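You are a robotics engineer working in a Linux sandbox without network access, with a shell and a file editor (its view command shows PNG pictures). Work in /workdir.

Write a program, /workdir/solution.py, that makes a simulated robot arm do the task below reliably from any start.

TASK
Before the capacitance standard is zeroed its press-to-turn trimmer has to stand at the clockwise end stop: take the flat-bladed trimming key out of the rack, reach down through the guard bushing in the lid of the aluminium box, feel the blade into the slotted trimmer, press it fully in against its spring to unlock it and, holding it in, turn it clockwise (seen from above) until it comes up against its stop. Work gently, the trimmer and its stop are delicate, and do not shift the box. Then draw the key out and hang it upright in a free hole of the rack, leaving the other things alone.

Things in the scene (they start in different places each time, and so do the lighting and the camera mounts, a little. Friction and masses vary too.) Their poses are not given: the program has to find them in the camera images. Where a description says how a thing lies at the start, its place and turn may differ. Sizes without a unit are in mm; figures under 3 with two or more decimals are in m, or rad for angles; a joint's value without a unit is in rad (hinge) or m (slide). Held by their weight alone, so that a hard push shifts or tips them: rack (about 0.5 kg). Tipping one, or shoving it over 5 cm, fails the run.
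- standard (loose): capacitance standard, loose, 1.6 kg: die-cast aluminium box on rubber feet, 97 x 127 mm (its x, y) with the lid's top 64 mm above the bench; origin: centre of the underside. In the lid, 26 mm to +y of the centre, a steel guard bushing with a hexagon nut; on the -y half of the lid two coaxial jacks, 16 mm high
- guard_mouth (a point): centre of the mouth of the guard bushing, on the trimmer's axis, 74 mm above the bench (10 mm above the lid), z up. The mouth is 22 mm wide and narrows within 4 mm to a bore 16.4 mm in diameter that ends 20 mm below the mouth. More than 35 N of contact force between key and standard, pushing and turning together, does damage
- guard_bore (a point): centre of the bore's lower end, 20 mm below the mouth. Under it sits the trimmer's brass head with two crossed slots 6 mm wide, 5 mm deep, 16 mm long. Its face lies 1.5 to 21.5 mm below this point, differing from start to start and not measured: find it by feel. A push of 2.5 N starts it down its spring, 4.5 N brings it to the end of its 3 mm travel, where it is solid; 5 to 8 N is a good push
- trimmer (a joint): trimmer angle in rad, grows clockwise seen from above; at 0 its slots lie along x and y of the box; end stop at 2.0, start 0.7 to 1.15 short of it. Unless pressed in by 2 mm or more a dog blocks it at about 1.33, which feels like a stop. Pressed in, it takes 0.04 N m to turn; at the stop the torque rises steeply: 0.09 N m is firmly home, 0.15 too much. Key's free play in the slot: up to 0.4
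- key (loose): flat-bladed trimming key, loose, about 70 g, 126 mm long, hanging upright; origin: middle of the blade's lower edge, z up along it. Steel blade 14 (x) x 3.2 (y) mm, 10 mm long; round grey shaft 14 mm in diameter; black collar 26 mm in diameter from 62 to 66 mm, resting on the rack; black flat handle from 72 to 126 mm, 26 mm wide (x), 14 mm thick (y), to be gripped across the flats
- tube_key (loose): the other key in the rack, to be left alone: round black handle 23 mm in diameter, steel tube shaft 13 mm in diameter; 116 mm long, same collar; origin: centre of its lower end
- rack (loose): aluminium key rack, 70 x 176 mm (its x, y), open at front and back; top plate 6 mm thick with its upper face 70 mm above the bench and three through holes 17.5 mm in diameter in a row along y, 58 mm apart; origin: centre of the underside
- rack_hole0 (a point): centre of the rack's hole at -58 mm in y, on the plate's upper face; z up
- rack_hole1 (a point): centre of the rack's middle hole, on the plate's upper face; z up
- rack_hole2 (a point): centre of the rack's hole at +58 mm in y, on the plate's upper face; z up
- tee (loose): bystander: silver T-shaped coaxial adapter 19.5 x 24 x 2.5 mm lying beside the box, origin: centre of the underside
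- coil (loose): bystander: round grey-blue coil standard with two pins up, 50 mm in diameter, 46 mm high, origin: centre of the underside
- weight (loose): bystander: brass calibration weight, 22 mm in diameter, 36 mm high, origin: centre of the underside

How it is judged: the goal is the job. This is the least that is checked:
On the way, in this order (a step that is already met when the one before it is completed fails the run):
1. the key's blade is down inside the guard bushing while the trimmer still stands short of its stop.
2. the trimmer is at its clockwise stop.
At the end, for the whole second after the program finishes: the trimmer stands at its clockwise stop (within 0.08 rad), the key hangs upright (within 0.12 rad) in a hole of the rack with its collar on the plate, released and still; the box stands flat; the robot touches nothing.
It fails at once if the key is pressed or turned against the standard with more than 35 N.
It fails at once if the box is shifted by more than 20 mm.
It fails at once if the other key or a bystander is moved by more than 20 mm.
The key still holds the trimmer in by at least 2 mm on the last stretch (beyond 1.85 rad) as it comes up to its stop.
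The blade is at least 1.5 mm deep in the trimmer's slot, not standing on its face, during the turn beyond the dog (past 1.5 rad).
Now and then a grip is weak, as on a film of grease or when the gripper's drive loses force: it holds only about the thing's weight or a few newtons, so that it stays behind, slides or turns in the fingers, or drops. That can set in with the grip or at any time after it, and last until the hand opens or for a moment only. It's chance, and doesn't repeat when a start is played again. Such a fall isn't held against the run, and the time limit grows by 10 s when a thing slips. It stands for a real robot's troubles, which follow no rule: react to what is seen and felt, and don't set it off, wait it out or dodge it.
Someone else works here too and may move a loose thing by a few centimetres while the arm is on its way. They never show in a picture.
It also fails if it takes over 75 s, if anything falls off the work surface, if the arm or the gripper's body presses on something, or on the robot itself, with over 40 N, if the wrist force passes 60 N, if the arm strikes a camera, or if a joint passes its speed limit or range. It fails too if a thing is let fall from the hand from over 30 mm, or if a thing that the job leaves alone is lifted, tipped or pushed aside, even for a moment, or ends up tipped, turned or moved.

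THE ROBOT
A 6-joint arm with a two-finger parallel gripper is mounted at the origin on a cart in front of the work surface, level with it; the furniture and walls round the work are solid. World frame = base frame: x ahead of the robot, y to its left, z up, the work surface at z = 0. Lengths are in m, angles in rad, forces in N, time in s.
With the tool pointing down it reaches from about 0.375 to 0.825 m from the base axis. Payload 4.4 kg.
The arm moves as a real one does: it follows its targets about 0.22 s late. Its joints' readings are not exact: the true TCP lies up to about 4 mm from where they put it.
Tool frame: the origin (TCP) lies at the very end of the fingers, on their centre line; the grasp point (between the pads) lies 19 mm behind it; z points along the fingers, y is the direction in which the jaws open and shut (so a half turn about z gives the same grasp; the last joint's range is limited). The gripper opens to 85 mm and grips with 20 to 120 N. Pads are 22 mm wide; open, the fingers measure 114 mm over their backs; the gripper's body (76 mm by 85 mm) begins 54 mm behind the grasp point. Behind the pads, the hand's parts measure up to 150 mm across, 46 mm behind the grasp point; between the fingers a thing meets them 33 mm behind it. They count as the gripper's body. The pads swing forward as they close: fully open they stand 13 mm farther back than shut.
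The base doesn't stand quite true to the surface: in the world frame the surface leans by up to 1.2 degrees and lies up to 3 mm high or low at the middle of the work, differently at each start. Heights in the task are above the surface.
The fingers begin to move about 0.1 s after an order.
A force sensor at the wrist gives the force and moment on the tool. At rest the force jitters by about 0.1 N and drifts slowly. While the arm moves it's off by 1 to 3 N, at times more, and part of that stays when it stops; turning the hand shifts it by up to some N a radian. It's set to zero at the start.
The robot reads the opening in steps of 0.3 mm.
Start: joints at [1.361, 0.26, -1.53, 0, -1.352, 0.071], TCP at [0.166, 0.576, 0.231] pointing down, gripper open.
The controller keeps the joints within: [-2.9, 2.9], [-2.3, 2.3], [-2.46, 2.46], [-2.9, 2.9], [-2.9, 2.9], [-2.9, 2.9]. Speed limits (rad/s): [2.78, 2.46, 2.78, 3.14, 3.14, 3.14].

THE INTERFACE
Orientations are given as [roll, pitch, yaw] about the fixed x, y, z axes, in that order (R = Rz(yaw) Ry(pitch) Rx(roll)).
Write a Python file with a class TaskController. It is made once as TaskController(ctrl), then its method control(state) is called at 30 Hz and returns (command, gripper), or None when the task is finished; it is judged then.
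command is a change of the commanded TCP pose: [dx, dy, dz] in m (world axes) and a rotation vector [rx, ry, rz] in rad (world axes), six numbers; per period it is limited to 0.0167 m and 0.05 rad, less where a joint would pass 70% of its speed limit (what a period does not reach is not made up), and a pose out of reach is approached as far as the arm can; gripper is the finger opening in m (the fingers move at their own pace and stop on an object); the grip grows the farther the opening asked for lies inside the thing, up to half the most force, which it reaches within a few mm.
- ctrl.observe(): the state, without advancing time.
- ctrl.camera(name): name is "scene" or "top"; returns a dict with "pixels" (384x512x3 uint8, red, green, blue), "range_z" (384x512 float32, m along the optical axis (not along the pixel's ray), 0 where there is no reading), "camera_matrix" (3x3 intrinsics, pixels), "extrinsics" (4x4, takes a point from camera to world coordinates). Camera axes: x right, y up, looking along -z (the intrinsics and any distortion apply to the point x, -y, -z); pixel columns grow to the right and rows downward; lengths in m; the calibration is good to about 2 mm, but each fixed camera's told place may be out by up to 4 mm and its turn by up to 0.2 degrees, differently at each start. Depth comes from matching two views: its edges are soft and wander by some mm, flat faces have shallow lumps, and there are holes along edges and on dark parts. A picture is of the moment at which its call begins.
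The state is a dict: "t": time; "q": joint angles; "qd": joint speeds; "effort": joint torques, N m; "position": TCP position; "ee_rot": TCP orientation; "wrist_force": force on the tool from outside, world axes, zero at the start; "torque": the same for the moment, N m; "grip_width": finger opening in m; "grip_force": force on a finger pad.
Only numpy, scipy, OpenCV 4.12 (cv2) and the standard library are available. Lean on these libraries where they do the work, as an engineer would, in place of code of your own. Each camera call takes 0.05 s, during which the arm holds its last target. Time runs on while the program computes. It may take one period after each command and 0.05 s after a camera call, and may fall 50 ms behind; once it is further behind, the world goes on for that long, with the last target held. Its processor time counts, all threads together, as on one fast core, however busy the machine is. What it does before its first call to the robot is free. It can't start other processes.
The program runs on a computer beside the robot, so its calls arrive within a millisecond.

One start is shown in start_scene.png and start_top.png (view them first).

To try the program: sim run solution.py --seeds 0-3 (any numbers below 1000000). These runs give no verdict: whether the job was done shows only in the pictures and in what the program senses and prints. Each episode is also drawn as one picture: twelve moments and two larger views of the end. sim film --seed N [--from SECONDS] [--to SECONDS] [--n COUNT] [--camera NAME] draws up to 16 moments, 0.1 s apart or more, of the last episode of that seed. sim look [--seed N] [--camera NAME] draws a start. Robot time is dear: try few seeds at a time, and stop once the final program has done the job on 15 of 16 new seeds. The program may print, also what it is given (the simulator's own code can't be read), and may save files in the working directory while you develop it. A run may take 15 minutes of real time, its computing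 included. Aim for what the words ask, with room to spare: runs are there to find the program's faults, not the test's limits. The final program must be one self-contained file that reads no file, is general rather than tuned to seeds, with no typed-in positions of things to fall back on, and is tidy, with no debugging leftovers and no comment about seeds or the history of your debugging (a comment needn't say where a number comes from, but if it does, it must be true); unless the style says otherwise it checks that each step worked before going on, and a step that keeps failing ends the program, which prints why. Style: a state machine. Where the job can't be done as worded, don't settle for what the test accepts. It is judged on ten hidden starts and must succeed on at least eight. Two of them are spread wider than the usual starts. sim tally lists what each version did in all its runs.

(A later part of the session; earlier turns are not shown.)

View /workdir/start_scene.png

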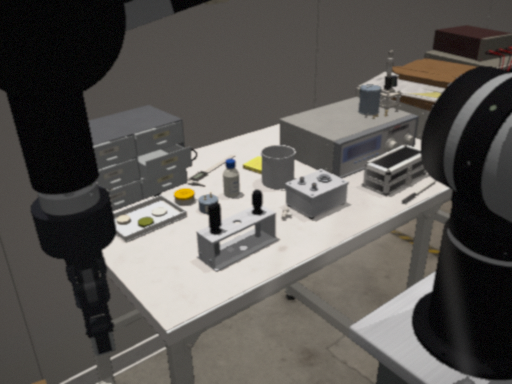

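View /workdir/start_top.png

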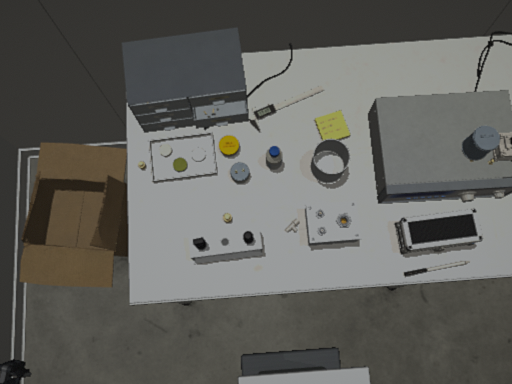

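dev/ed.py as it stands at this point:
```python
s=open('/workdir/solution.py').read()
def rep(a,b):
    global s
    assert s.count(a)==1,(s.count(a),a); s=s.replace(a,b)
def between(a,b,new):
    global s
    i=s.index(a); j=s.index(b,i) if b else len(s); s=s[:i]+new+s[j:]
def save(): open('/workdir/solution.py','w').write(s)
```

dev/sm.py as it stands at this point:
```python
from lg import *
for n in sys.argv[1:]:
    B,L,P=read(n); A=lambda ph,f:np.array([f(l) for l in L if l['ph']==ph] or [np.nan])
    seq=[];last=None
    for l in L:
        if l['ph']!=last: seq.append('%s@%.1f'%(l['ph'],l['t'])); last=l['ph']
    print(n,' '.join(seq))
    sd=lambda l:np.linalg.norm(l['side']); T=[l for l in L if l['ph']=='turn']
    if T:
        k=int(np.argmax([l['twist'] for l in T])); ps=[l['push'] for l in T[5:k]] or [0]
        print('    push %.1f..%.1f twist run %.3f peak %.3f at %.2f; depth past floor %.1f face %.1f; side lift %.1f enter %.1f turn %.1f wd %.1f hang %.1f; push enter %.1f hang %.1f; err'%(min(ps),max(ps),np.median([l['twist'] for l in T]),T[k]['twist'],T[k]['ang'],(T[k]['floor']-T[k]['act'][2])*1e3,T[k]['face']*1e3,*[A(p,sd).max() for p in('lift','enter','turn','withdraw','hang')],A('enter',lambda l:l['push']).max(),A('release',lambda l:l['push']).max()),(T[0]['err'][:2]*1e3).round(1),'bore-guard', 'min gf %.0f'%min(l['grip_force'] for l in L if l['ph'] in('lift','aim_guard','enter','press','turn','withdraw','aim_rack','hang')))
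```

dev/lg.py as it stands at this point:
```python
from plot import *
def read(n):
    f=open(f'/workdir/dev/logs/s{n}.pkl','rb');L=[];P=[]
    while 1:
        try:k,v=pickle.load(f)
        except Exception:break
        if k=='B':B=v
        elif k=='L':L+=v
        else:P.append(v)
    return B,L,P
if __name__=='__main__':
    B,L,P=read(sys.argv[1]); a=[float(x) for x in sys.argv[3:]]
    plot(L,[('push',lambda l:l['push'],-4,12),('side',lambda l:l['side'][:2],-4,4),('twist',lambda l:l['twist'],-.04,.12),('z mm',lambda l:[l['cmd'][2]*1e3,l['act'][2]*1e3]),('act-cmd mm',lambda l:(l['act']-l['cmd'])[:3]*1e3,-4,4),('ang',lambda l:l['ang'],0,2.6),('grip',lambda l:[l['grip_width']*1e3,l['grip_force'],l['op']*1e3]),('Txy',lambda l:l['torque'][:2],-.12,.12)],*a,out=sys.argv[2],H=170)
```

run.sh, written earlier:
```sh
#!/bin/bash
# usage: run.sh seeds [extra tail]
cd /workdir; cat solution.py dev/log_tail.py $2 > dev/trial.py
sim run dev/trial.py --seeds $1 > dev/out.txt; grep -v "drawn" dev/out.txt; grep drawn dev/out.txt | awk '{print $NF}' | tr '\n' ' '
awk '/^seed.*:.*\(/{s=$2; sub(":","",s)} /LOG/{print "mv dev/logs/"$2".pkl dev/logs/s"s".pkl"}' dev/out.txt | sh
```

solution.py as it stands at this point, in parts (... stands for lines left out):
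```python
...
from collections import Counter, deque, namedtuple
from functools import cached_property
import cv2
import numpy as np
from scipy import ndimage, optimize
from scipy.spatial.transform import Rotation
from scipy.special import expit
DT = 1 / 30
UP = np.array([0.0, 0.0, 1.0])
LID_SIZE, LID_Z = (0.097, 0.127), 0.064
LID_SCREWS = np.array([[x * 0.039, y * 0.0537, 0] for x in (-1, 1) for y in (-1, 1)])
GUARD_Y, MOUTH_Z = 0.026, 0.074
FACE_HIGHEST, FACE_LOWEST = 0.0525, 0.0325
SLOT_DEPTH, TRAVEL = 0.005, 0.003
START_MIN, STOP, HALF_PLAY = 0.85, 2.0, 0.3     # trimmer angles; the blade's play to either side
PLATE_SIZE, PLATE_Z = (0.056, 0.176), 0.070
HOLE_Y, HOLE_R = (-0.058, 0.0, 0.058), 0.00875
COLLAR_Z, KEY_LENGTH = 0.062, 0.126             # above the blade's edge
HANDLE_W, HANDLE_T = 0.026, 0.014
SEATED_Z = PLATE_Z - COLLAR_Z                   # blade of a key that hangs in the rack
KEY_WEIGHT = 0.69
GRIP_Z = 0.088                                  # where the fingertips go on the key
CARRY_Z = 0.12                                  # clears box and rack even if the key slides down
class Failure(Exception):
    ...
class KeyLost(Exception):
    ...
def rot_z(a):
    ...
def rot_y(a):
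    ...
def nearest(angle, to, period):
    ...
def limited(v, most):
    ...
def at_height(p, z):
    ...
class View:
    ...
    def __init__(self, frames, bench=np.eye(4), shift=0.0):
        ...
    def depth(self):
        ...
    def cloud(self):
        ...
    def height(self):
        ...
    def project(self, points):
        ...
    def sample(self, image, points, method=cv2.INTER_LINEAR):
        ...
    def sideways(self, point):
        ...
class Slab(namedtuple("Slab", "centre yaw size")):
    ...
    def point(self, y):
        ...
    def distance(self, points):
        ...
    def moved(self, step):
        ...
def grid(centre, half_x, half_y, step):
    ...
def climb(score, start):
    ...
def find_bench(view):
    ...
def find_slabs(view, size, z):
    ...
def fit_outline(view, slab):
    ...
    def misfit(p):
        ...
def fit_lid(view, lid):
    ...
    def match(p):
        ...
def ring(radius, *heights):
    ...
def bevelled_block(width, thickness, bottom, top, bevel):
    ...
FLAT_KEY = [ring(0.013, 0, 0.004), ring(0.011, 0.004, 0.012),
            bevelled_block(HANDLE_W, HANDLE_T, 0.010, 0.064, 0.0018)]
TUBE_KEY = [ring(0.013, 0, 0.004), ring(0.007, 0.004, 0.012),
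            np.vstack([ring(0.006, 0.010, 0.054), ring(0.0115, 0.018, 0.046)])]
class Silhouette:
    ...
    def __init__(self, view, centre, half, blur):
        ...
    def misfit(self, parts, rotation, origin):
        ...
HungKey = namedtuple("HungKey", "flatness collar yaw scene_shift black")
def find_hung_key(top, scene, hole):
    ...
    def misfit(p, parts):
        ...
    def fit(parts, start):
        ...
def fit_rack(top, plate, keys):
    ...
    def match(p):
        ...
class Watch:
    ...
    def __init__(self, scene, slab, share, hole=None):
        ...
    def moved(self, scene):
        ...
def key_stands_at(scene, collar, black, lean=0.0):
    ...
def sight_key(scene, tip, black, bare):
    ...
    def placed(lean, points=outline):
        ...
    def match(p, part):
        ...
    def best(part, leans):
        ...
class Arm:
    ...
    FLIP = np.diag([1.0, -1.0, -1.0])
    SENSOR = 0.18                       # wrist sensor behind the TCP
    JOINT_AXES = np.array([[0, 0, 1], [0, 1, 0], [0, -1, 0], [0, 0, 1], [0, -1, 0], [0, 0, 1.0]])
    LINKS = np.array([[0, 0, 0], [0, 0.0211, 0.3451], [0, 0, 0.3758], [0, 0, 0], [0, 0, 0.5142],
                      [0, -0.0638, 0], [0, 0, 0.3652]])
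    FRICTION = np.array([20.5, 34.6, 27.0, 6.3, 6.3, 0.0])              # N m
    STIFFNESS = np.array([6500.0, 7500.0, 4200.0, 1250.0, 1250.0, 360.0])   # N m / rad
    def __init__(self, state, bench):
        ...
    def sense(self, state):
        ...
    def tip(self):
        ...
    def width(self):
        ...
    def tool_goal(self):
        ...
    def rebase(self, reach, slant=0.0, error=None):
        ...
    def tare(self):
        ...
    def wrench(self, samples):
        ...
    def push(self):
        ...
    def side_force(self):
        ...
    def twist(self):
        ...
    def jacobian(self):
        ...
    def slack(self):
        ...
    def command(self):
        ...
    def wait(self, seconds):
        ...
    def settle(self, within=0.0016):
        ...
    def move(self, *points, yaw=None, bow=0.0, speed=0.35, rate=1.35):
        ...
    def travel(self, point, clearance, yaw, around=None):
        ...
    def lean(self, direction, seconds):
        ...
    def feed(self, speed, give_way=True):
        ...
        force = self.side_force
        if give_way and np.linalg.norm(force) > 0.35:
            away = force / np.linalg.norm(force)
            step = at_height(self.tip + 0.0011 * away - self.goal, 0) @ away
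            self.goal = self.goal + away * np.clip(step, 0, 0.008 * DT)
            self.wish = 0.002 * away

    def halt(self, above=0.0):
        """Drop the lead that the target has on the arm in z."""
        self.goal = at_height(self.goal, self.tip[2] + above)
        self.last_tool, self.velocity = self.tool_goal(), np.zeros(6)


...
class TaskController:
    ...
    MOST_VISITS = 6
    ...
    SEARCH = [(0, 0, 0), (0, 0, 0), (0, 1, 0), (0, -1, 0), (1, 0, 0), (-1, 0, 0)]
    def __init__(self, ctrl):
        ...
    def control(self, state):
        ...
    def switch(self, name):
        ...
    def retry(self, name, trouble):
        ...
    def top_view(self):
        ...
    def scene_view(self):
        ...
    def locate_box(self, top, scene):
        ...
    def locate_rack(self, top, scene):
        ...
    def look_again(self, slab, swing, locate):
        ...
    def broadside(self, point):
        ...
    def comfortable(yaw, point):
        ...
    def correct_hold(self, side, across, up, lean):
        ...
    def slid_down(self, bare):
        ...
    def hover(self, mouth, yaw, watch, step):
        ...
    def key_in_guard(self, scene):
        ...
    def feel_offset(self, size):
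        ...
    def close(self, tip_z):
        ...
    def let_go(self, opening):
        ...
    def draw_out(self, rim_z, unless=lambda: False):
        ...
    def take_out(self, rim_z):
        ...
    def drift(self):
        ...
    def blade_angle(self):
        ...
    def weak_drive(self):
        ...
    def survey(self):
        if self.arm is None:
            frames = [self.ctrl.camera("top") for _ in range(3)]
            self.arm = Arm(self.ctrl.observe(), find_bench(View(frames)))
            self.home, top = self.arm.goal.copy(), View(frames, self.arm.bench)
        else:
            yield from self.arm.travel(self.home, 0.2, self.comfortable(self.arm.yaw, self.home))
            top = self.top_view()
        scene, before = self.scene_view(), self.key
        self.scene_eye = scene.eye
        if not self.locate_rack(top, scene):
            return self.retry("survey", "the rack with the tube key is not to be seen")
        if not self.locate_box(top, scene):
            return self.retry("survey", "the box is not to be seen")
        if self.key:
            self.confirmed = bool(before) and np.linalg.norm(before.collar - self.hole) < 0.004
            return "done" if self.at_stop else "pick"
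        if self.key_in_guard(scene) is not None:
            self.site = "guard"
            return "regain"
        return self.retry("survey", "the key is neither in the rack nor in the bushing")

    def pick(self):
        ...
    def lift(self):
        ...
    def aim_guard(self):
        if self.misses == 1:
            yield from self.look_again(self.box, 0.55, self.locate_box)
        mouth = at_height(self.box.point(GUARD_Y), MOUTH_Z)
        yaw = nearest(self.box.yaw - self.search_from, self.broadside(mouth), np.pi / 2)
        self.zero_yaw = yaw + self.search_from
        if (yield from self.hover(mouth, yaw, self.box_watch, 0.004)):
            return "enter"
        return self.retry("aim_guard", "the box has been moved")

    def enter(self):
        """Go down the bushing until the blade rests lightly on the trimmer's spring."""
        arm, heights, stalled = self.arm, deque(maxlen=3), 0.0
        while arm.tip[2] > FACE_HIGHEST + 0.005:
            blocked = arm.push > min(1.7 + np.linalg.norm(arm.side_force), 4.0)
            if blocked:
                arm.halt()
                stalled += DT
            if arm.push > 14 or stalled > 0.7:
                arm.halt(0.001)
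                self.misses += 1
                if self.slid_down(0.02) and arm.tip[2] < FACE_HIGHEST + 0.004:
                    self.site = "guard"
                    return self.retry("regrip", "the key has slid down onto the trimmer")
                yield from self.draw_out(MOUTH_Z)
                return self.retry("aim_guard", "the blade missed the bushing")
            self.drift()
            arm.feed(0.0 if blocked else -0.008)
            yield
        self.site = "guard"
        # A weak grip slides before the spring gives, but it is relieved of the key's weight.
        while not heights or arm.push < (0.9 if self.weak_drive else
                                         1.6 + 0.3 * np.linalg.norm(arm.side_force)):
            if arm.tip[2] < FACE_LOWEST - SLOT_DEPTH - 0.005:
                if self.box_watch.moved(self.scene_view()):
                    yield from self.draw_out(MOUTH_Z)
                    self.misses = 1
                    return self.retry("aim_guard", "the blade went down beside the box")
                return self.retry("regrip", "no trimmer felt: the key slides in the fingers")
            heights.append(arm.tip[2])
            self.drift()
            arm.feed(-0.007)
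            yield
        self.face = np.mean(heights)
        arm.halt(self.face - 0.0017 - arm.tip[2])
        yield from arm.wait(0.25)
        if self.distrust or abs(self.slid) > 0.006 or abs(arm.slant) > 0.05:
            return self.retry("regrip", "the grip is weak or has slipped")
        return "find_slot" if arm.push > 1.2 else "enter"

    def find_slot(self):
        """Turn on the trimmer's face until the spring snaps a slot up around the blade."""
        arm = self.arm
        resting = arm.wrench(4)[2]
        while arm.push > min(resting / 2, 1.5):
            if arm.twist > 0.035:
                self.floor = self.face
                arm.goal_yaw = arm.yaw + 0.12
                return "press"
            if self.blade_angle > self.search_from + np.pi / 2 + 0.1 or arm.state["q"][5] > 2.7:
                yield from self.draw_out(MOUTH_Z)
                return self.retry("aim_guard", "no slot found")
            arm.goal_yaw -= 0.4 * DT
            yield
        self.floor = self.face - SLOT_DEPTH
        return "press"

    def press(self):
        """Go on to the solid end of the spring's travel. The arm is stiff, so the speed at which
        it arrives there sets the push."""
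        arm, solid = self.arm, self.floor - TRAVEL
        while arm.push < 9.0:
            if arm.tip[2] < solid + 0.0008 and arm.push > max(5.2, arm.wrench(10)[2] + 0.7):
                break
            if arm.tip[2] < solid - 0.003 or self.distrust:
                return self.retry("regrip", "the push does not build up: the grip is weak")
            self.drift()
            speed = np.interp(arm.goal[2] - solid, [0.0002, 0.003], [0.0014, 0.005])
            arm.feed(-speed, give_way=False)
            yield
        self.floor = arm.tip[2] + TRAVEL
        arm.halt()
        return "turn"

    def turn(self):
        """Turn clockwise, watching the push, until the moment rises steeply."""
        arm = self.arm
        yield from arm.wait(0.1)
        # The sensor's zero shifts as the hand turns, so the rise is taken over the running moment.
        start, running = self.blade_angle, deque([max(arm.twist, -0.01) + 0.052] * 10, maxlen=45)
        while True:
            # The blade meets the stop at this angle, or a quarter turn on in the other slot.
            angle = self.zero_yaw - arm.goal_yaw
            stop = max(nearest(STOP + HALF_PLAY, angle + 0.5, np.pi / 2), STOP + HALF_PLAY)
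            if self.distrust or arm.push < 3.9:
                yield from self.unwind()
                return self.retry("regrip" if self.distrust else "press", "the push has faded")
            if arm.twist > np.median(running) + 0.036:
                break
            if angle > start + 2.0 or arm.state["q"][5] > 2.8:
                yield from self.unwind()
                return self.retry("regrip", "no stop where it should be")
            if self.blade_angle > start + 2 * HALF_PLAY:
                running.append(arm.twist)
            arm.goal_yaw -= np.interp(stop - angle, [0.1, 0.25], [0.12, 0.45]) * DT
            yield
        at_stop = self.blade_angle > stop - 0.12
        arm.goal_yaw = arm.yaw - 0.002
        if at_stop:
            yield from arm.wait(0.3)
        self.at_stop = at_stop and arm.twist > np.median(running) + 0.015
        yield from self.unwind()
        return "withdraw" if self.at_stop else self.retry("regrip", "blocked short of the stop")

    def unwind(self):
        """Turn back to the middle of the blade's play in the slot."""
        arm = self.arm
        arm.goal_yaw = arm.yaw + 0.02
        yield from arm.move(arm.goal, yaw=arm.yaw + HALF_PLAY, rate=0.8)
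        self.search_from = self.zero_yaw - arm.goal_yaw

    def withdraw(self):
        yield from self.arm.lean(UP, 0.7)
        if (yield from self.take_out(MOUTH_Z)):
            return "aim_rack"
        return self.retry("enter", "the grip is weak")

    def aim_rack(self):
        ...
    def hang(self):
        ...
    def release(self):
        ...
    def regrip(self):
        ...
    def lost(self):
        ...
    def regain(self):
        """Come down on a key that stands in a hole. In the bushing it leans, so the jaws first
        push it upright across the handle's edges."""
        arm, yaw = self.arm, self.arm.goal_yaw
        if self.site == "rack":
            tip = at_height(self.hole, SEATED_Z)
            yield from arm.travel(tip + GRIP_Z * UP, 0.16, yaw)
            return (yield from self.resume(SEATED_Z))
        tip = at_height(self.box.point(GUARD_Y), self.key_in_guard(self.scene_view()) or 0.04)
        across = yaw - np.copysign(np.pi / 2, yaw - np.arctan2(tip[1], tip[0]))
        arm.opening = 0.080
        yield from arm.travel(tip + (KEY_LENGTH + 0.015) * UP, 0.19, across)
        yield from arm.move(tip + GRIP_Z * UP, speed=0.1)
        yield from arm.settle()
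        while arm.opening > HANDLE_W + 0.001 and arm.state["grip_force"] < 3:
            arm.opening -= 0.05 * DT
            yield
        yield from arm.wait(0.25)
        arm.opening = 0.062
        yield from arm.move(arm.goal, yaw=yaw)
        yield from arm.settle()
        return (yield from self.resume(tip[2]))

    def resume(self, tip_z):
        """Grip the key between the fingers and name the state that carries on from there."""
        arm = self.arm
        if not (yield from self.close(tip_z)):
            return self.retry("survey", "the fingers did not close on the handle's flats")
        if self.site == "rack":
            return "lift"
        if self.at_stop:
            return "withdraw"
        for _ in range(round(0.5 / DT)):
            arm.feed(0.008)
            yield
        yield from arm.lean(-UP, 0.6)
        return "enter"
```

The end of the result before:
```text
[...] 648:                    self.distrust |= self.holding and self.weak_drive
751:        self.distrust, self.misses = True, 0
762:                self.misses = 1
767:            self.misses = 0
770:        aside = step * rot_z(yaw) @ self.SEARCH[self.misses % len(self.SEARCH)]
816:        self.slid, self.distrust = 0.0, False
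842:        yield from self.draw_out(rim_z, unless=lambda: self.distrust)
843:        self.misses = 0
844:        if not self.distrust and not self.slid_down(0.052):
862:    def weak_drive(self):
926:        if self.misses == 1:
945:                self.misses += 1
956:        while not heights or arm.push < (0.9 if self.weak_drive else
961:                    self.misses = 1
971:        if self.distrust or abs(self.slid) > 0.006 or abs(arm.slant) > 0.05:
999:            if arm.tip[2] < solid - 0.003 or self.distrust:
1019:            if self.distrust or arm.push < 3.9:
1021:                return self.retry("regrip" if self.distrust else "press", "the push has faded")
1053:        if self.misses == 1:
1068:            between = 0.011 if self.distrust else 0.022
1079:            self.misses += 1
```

```bash
cd /workdir/dev && cat > e22.py <<'EOF'
from ed import *
rep('''        self.site = "guard"
        # A weak grip slides''','''        self.site, self.misses = "guard", 0
        # A weak grip slides''')
between('''        self.face = np.mean(heights)
''','''    def find_slot''','''        if self.distrust or abs(self.slid) > 0.006 or abs(arm.slant) > 0.05:
            return self.retry("regrip", "the grip is weak or has slipped")
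        self.face = np.mean(heights)
        arm.halt(self.face - 0.0017 - arm.tip[2])
        yield from arm.wait(0.25)
        if arm.push < 1.2:
            return self.retry("enter", "that touch was not the trimmer")
        if self.floor is None:
            return "find_slot"
        self.floor = self.face          # the blade has stayed in its slot through a regrip
        return "press"

''')
rep('''        self.zero_yaw = yaw + self.search_from
''','''        self.zero_yaw, self.floor = yaw + self.search_from, None
''')
rep('''        arm.opening = 0.080
''','''        arm.opening, self.floor = 0.080, None
''')
save()
EOF
python3 e22.py; for p in H:14 D:6 F:5; do X=${p%:*}; S=${p#*:}; ./run.sh $S "dev/faults.py dev/f_$X.py"; echo; cp logs/s$S.pkl logs/s$X.pkl; python3 sm.py $X; done
```

```text
seed 14: ran (59.95 s, 0.87 s of it while the program computed)
  peaks (forces smoothed over 0.04 s; joint_speed as a share of its limit): {'wrist_N': 11.62, 'joint_speed': 0.61}
  printed:
    LOG r20197
       sight 1.0 -0.3 0.000
       sight -1.0 -1.2 -0.001
       sight -1.0 -0.6 -0.001
    19.9 s, enter: the blade missed the bushing
       sight -1.1 -1.1 0.005
    32.8 s, enter: the grip is weak or has slipped
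       sight -0.1 -9.5 0.002
       sight -0.8 -1.2 0.006
       sight 1.4 -1.0 -0.001
    Done: the trimmer is at its stop and the key hangs in the rack.
1 run
/workdir/pics/film_52_14.png 
H pick@0.0 lift@11.1 aim_guard@13.1 enter@16.5 aim_guard@19.9 enter@25.8 regrip@32.8 enter@35.2 find_slot@36.4 press@38.2 turn@40.7 withdraw@45.8 aim_rack@48.1 hang@51.6 release@57.0 done@58.6
    push 6.3..8.0 twist run 0.042 peak 0.092 at 2.35; depth past floor 3.0 face 33.4; side lift 0.1 enter 2.7 turn 5.1 wd 1.2 hang 0.6; push enter 8.9 hang 13.4; err [-2.5  7.9] bore-guard min gf 18
seed 6: ran (55.18 s, 0.63 s of it while the program computed)
  peaks (forces smoothed over 0.04 s; joint_speed as a share of its limit): {'wrist_N': 23.41, 'joint_speed': 0.42}
  printed:
    LOG r108486
    12.8 s, lift: the grip is weak
       sight 0.0 0.0 0.000
       sight 0.1 0.2 -0.005
       FAULT on 31.7
    32.6 s, turn: the push has faded
       FAULT off 32.6
       sight -0.1 -7.5 0.002
       sight -1.0 0.0 0.000
       sight -0.9 -0.4 0.004
    Done: the trimmer is at its stop and the key hangs in the rack.
1 run
/workdir/pics/film_53_6.png 
D pick@0.0 lift@11.9 regrip@12.8 lift@14.1 aim_guard@16.1 enter@19.8 find_slot@25.8 press@27.0 turn@29.4 regrip@32.6 enter@35.0 press@36.1 turn@37.0 withdraw@41.0 aim_rack@43.2 hang@46.7 release@52.2 done@53.8
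    push 0.5..22.4 twist run 0.053 peak 0.111 at 2.34; depth past floor 3.2 face 34.9; side lift 1.9 enter 0.8 turn 9.7 wd 2.2 hang 0.1; push enter 4.2 hang 9.9; err [-1.3  1.6] bore-guard min gf 0
seed 5: ran (49.38 s, 3.17 s of it while the program computed)
  peaks (forces smoothed over 0.04 s; joint_speed as a share of its limit): {'wrist_N': 9.76, 'joint_speed': 0.42}
  printed:
    LOG r19213
       sight 1.4 -1.3 0.003
       sight -1.0 -0.5 0.000
       sight -1.0 -1.0 -0.000
       FAULT on 36.9
    37.9 s, aim_rack: the key left the fingers
       FAULT off 37.9
       sight None
       sight None
    43.1 s, survey: the key is neither in the rack nor in the bushing
       sight None
    44.0 s, survey: the key is neither in the rack nor in the bushing
       sight None
    45.0 s, survey: the key is neither in the rack nor in the bushing
       sight None
    46.0 s, survey: the key is neither in the rack nor in the bushing
       sight None
    46.8 s, survey: the key is neither in the rack nor in the bushing
       sight None
    47.5 s, survey: the key is neither in the rack nor in the bushing
    Giving up in state 'survey': 'survey' keeps failing (the key is neither in the rack nor in the bushing).
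1 run
/workdir/pics/film_54_5.png 
F pick@0.0 lift@12.0 aim_guard@13.9 enter@17.4 find_slot@24.6 press@25.9 turn@28.4 withdraw@33.9 aim_rack@36.3 lost@37.9 survey@38.3
    push 6.1..8.3 twist run 0.027 peak 0.086 at 2.36; depth past floor 3.0 face 33.4; side lift 0.1 enter 0.4 turn 6.7 wd 3.5 hang nan; push enter 3.0 hang nan; err [-1.8  1.8] bore-guard min gf 0
```

```bash
cd /workdir/dev && python3 - <<'EOF'
import sys
sys.argv=['x']
from lg import *
B,L,P=read('D')
for l in L:
    if 35.4<l['t']<37.6 or 25.3<l['t']<25.9 or 28.6<l['t']<29.8: print('%.2f %-9s goal %.2f act %.2f push %.1f side %.1f tw %.3f face %s floor %s'%(l['t'],l['ph'],l['cmd'][2]*1e3,l['act'][2]*1e3,l['push'],np.linalg.norm(l['side']),l['twist'],l['face'] and round(l['face']*1e3,2),l['floor'] and round(l['floor']*1e3,2)))
EOF
```

```text
25.32 enter     goal 40.57 act 42.67 push 0.3 side 0.0 tw -0.006 face None floor None
25.35 enter     goal 40.33 act 42.41 push 0.3 side 0.0 tw -0.009 face None floor None
25.38 enter     goal 40.10 act 42.20 push 0.1 side 0.0 tw -0.007 face None floor None
25.42 enter     goal 39.87 act 41.96 push -0.0 side 0.0 tw -0.006 face None floor None
25.45 enter     goal 39.63 act 41.71 push 0.1 side 0.0 tw -0.004 face None floor None
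25.48 enter     goal 39.40 act 41.48 push 0.1 side 0.0 tw -0.000 face None floor None
25.52 enter     goal 39.17 act 41.25 push 0.7 side 0.0 tw -0.003 face None floor None
25.55 enter     goal 39.78 act 41.05 push 1.8 side 0.1 tw -0.002 face 41.48 floor None
25.58 enter     goal 39.78 act 40.86 push 2.4 side 0.2 tw -0.004 face 41.48 floor None
25.62 enter     goal 39.78 act 40.66 push 2.5 side 0.3 tw -0.003 face 41.48 floor None
25.65 enter     goal 39.78 act 40.48 push 2.5 side 0.4 tw -0.002 face 41.48 floor None
25.68 enter     goal 39.78 act 40.36 push 2.6 side 0.3 tw -0.003 face 41.48 floor None
25.72 enter     goal 39.78 act 40.30 push 2.7 side 0.3 tw -0.004 face 41.48 floor None
25.75 enter     goal 39.78 act 40.26 push 2.8 side 0.3 tw -0.009 face 41.48 floor None
25.78 enter     goal 39.78 act 40.24 push 2.8 side 0.4 tw -0.007 face 41.48 floor None
25.82 find_slot goal 39.78 act 40.24 push 2.9 side 0.4 tw -0.010 face 41.48 floor None
25.85 find_slot goal 39.78 act 40.25 push 2.8 side 0.4 tw -0.004 face 41.48 floor None
25.88 find_slot goal 39.78 act 40.24 push 2.9 side 0.4 tw -0.003 face 41.48 floor None
28.62 press     goal 33.63 act 34.37 push 3.3 side 1.1 tw -0.006 face 41.48 floor 36.48
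28.65 press     goal 33.58 act 34.33 push 3.3 side 1.1 tw -0.007 face 41.48 floor 36.48
28.68 press     goal 33.53 act 34.27 push 3.3 side 1.1 tw -0.004 face 41.48 floor 36.48
28.72 press     goal 33.49 act 34.21 push 3.3 side 1.1 tw -0.005 face 41.48 floor 36.48
28.75 press     goal 33.44 act 34.15 push 3.3 side 1.1 tw -0.004 face 41.48 floor 36.48
28.78 press     goal 33.39 act 34.12 push 3.4 side 1.1 tw -0.002 face 41.48 floor 36.48
28.82 press     goal 33.35 act 34.06 push 3.6 side 1.1 tw -0.002 face 41.48 floor 36.48
28.85 press     goal 33.30 act 34.01 push 3.7 side 1.1 tw -0.000 face 41.48 floor 36.48
28.88 press     goal 33.25 act 33.97 push 3.6 side 1.1 tw -0.003 face 41.48 floor 36.48
28.92 press     goal 33.21 act 33.92 push 3.5 side 1.1 tw -0.002 face 41.48 floor 36.48
28.95 press     goal 33.16 act 33.86 push 3.5 side 1.1 tw -0.004 face 41.48 floor 36.48
28.98 press     goal 33.11 act 33.82 push 3.6 side 1.2 tw -0.005 face 41.48 floor 36.48
29.02 press     goal 33.07 act 33.77 push 3.7 side 1.1 tw -0.002 face 41.48 floor 36.48
29.05 press     goal 33.02 act 33.72 push 3.7 side 1.1 tw -0.004 face 41.48 floor 36.48
29.08 press     goal 32.97 act 33.68 push 3.7 side 1.1 tw -0.005 face 41.48 floor 36.48
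29.12 press     goal 32.93 act 33.65 push 3.7 side 1.1 tw -0.004 face 41.48 floor 36.48
29.15 press     goal 32.88 act 33.59 push 3.7 side 1.1 tw -0.005 face 41.48 floor 36.48
29.18 press     goal 32.83 act 33.55 push 3.7 side 1.2 tw -0.003 face 41.48 floor 36.48
29.22 press     goal 32.79 act 33.49 push 3.8 side 1.1 tw 0.000 face 41.48 floor 36.48
29.25 press     goal 32.74 act 33.44 push 3.9 side 1.2 tw -0.001 face 41.48 floor 36.48
29.28 press     goal 32.69 act 33.41 push 4.0 side 1.2 tw -0.001 face 41.48 floor 36.48
29.32 press     goal 32.65 act 33.35 push 3.9 side 1.2 tw -0.002 face 41.48 floor 36.48
29.35 press     goal 32.60 act 33.32 push 3.9 side 1.2 tw -0.004 face 41.48 floor 36.48
29.38 press     goal 32.55 act 33.27 push 3.9 side 1.2 tw -0.005 face 41.48 floor 36.48
29.42 press     goal 32.51 act 33.22 push 4.7 side 1.1 tw -0.007 face 41.48 floor 36.48
29.45 turn      goal 33.21 act 33.21 push 6.0 side 1.2 tw -0.003 face 41.48 floor 36.21
29.48 turn      goal 33.21 act 33.17 push 6.8 side 1.1 tw 0.001 face 41.48 floor 36.21
29.52 turn      goal 33.21 act 33.17 push 7.2 side 1.1 tw 0.001 face 41.48 floor 36.21
29.55 turn      goal 33.21 act 33.18 push 7.3 side 1.1 tw 0.001 face 41.48 floor 36.21
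29.58 turn      goal 33.21 act 33.19 push 7.2 side 1.1 tw -0.004 face 41.48 floor 36.21
29.62 turn      goal 33.21 act 33.18 push 7.2 side 1.1 tw -0.007 face 41.48 floor 36.21
29.65 turn      goal 33.21 act 33.16 push 7.0 side 1.1 tw -0.007 face 41.48 floor 36.21
29.68 turn      goal 33.21 act 33.17 push 7.0 side 1.1 tw -0.004 face 41.48 floor 36.21
29.72 turn      goal 33.21 act 33.16 push 6.8 side 1.0 tw 0.000 face 41.48 floor 36.21
29.75 turn      goal 33.21 act 33.17 push 7.0 side 0.7 tw 0.003 face 41.48 floor 36.21
29.78 turn      goal 33.21 act 33.18 push 7.0 side 0.5 tw 0.008 face 41.48 floor 36.21
35.43 enter     goal 34.41 act 36.41 push -0.0 side 0.0 tw 0.003 face 41.48 floor 36.21
35.47 enter     goal 34.18 act 36.40 push -0.0 side 0.0 tw 0.001 face 41.48 floor 36.21
35.50 enter     goal 33.94 act 36.37 push -0.0 side 0.0 tw 0.001 face 41.48 floor 36.21
35.53 enter     goal 33.71 act 36.26 push -0.0 side 0.1 tw 0.004 face 41.48 floor 36.21
35.57 enter     goal 33.48 act 36.11 push -0.1 side 0.0 tw 0.002 face 41.48 floor 36.21
35.60 enter     goal 33.24 act 35.91 push -0.2 side 0.0 tw 0.006 face 41.48 floor 36.21
35.63 enter     goal 33.01 act 35.68 push -0.0 side 0.0 tw 0.005 face 41.48 floor 36.21
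35.67 enter     goal 32.78 act 35.41 push -0.1 side 0.1 tw 0.004 face 41.48 floor 36.21
35.70 enter     goal 32.54 act 35.18 push -0.2 side 0.1 tw 0.006 face 41.48 floor 36.21
35.73 enter     goal 32.31 act 34.93 push 0.0 side 0.1 tw 0.005 face 41.48 floor 36.21
35.77 enter     goal 32.08 act 34.61 push 1.0 side 0.2 tw 0.004 face 41.48 floor 36.21
35.80 enter     goal 33.21 act 34.24 push 2.5 side 0.5 tw -0.000 face 34.91 floor 36.21
35.83 enter     goal 33.21 act 33.89 push 3.4 side 0.7 tw -0.003 face 34.91 floor 36.21
35.87 enter     goal 33.21 act 33.57 push 3.7 side 0.7 tw -0.000 face 34.91 floor 36.21
35.90 enter     goal 33.21 act 33.32 push 4.0 side 0.8 tw -0.000 face 34.91 floor 36.21
35.93 enter     goal 33.21 act 33.20 push 4.2 side 0.8 tw 0.004 face 34.91 floor 36.21
35.97 enter     goal 33.21 act 33.15 push 4.1 side 0.8 tw 0.007 face 34.91 floor 36.21
36.00 enter     goal 33.21 act 33.18 push 4.2 side 0.8 tw 0.003 face 34.91 floor 36.21
36.03 enter     goal 33.21 act 33.16 push 4.2 side 0.8 tw 0.005 face 34.91 floor 36.21
36.07 press     goal 33.11 act 33.16 push 4.3 side 0.8 tw 0.001 face 34.91 floor 34.91
36.10 press     goal 33.02 act 33.17 push 4.4 side 0.8 tw 0.002 face 34.91 floor 34.91
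36.13 press     goal 32.94 act 33.15 push 4.3 side 0.8 tw -0.001 face 34.91 floor 34.91
36.17 press     goal 32.85 act 33.17 push 4.3 side 0.8 tw -0.001 face 34.91 floor 34.91
36.20 press     goal 32.78 act 33.17 push 4.3 side 0.8 tw 0.001 face 34.91 floor 34.91
36.23 press     goal 32.70 act 33.17 push 4.3 side 0.8 tw -0.004 face 34.91 floor 34.91
36.27 press     goal 32.63 act 33.16 push 4.3 side 0.8 tw -0.002 face 34.91 floor 34.91
36.30 press     goal 32.56 act 33.16 push 4.2 side 0.8 tw -0.002 face 34.91 floor 34.91
36.33 press     goal 32.49 act 33.16 push 4.3 side 0.8 tw -0.003 face 34.91 floor 34.91
36.37 press     goal 32.43 act 33.16 push 4.3 side 0.8 tw -0.000 face 34.91 floor 34.91
36.40 press     goal 32.37 act 33.17 push 4.2 side 0.8 tw -0.004 face 34.91 floor 34.91
36.43 press     goal 32.31 act 33.17 push 4.3 side 0.8 tw -0.003 face 34.91 floor 34.91
36.47 press     goal 32.26 act 33.17 push 4.3 side 0.8 tw -0.003 face 34.91 floor 34.91
36.50 press     goal 32.20 act 33.16 push 4.3 side 0.8 tw -0.003 face 34.91 floor 34.91
36.53 press     goal 32.15 act 33.16 push 4.3 side 0.8 tw -0.002 face 34.91 floor 34.91
36.57 press     goal 32.10 act 33.16 push 4.2 side 0.1 tw -0.002 face 34.91 floor 34.91
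36.60 press     goal 32.06 act 33.16 push 4.1 side 0.8 tw -0.003 face 34.91 floor 34.91
36.63 press     goal 32.01 act 33.16 push 4.2 side 0.9 tw -0.002 face 34.91 floor 34.91
36.67 press     goal 31.96 act 33.15 push 4.3 side 0.9 tw -0.000 face 34.91 floor 34.91
36.70 press     goal 31.92 act 33.15 push 4.3 side 0.9 tw 0.000 face 34.91 floor 34.91
36.73 press     goal 31.87 act 33.15 push 4.2 side 0.8 tw 0.002 face 34.91 floor 34.91
36.77 press     goal 31.82 act 33.14 push 4.2 side 0.8 tw 0.001 face 34.91 floor 34.91
36.80 press     goal 31.78 act 33.16 push 4.3 side 0.8 tw 0.001 face 34.91 floor 34.91
36.83 press     goal 31.73 act 33.15 push 4.2 side 0.9 tw 0.002 face 34.91 floor 34.91
36.87 press     goal 31.68 act 33.14 push 4.3 side 0.8 tw 0.000 face 34.91 floor 34.91
36.90 press     goal 31.64 act 33.04 push 5.0 side 0.5 tw 0.003 face 34.91 floor 34.91
36.93 press     goal 31.59 act 32.87 push 8.7 side 0.3 tw 0.004 face 34.91 floor 34.91
36.97 turn      goal 32.75 act 32.75 push 13.9 side 0.6 tw 0.004 face 34.91 floor 35.75
37.00 turn      goal 32.75 act 32.67 push 17.4 side 0.6 tw 0.001 face 34.91 floor 35.75
37.03 turn      goal 32.75 act 32.63 push 19.2 side 0.6 tw 0.006 face 34.91 floor 35.75
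37.07 turn      goal 32.75 act 32.63 push 19.7 side 0.6 tw 0.005 face 34.91 floor 35.75
37.10 turn      goal 32.75 act 32.63 push 19.5 side 0.6 tw 0.003 face 34.91 floor 35.75
37.13 turn      goal 32.75 act 32.62 push 19.5 side 0.6 tw 0.006 face 34.91 floor 35.75
37.17 turn      goal 32.75 act 32.62 push 19.6 side 0.6 tw 0.004 face 34.91 floor 35.75
37.20 turn      goal 32.75 act 32.64 push 19.5 side 0.6 tw 0.005 face 34.91 floor 35.75
37.23 turn      goal 32.75 act 32.64 push 19.5 side 0.5 tw 0.009 face 34.91 floor 35.75
37.27 turn      goal 32.75 act 32.63 push 19.6 side 0.4 tw 0.016 face 34.91 floor 35.75
37.30 turn      goal 32.75 act 32.62 push 19.7 side 0.2 tw 0.022 face 34.91 floor 35.75
37.33 turn      goal 32.75 act 32.61 push 19.7 side 0.1 tw 0.024 face 34.91 floor 35.75
37.37 turn      goal 32.75 act 32.63 push 19.4 side 0.1 tw 0.024 face 34.91 floor 35.75
37.40 turn      goal 32.75 act 32.64 push 19.2 side 0.1 tw 0.022 face 34.91 floor 35.75
37.43 turn      goal 32.75 act 32.62 push 19.5 side 0.2 tw 0.017 face 34.91 floor 35.75
37.47 turn      goal 32.75 act 32.63 push 19.8 side 0.2 tw 0.019 face 34.91 floor 35.75
37.50 turn      goal 32.75 act 32.62 push 20.0 side 0.2 tw 0.021 face 34.91 floor 35.75
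37.53 turn      goal 32.75 act 32.63 push 19.8 side 0.2 tw 0.019 face 34.91 floor 35.75
37.57 turn      goal 32.75 act 32.63 push 19.6 side 0.2 tw 0.021 face 34.91 floor 35.75
```

```bash
cd /workdir/dev && cat > e23.py <<'EOF'
from ed import *
rep('''        if arm.push < 1.2:
            return self.retry("enter", "that touch was not the trimmer")
        if self.floor is None:
            return "find_slot"
        self.floor = self.face          # the blade has stayed in its slot through a regrip
        return "press"
''','''        if arm.push < 1.2:
            return self.retry("enter", "that touch was not the trimmer")
        return "find_slot"
''')
rep('''        arm, solid = self.arm, self.floor - TRAVEL
''','''        arm, solid = self.arm, self.floor - TRAVEL
        if arm.tip[2] < self.floor + 0.001:
            yield from arm.run_up(self.floor + 0.0025)
''')
rep('''    def halt(self, above=0.0):''','''    def run_up(self, z):
        """Rise to this height, so that the joints have broken free before the next contact."""
        yield from self.lean(UP, 0.3)
        while self.goal[2] < z:
            self.feed(0.008, give_way=False)
            yield
        yield from self.wait(0.2)
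        yield from self.lean(-UP, 0.5)

    def halt(self, above=0.0):''')
between('''        for _ in range(round(0.5 / DT)):
            arm.feed(0.008)''',None,'''        if self.floor is not None:      # the blade rests in its slot, perhaps with less travel left
            self.floor = tip_z + 0.001
            return "press"
        yield from arm.run_up(tip_z + 0.004)
        return "enter"
''')
rep('''            if self.distrust or arm.push < 3.9:
                yield from self.unwind()
                return self.retry("regrip" if self.distrust else "press", "the push has faded")
''','''            if self.distrust:
                yield from self.unwind(start)
                return self.retry("regrip", "the grip is weak")
            if not 3.9 < arm.push < 16:
                trouble = f"the push has gone to {arm.push:.1f} N"
                yield from self.unwind(start)
                return self.retry("press", trouble)
''')
rep('''                yield from self.unwind()
                return self.retry("regrip", "no stop''','''                yield from self.unwind(start)
                return self.retry("regrip", "no stop''')
rep('''        yield from self.unwind()
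        return "withdraw"''','''        yield from self.unwind(start)
        return "withdraw"''')
between('''    def unwind(self):''','''    def withdraw''','''    def unwind(self, start):
        """Turn back to the middle of the blade's play in the slot, but not past `start`."""
        arm = self.arm
        back = np.clip(self.blade_angle - start, 0.02, HALF_PLAY)
        arm.goal_yaw = arm.yaw + 0.02
        yield from arm.move(arm.goal, yaw=arm.yaw + back, rate=0.8)
        self.search_from = self.zero_yaw - arm.goal_yaw

''')
save()
EOF
python3 e23.py; for p in D:6; do X=${p%:*}; S=${p#*:}; ./run.sh $S "dev/faults.py dev/f_$X.py"; echo; cp logs/s$S.pkl logs/s$X.pkl; python3 sm.py $X; done; python3 lg.py D o.png 28 46
```

View /workdir/dev/o.png

```text
seed 6: ran (54.18 s, 0.53 s of it while the program computed)
  peaks (forces smoothed over 0.04 s; joint_speed as a share of its limit): {'wrist_N': 9.42, 'joint_speed': 0.42}
  printed:
    LOG r108486
       sight 1.0 -0.0 -0.001
       sight 0.0 0.3 -0.001
       FAULT on 29.4
    30.3 s, turn: the grip is weak
       FAULT off 30.3
       sight -1.0 -7.1 0.001
       sight -1.0 0.0 0.000
       sight 0.0 -0.1 0.000
    Done: the trimmer is at its stop and the key hangs in the rack.
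1 run
/workdir/pics/film_55_6.png 
D pick@0.0 lift@11.8 aim_guard@13.8 enter@17.6 find_slot@23.6 press@24.9 turn@27.2 regrip@30.3 press@31.7 turn@35.8 withdraw@40.0 aim_rack@42.2 hang@45.7 release@51.2 done@52.8
    push -0.4..8.9 twist run 0.053 peak 0.114 at 2.36; depth past floor 3.0 face 41.2; side lift 0.1 enter 0.4 turn 5.7 wd 0.8 hang 0.1; push enter 3.3 hang 10.1; err [-1.3  1.7] bore-guard min gf 0
```

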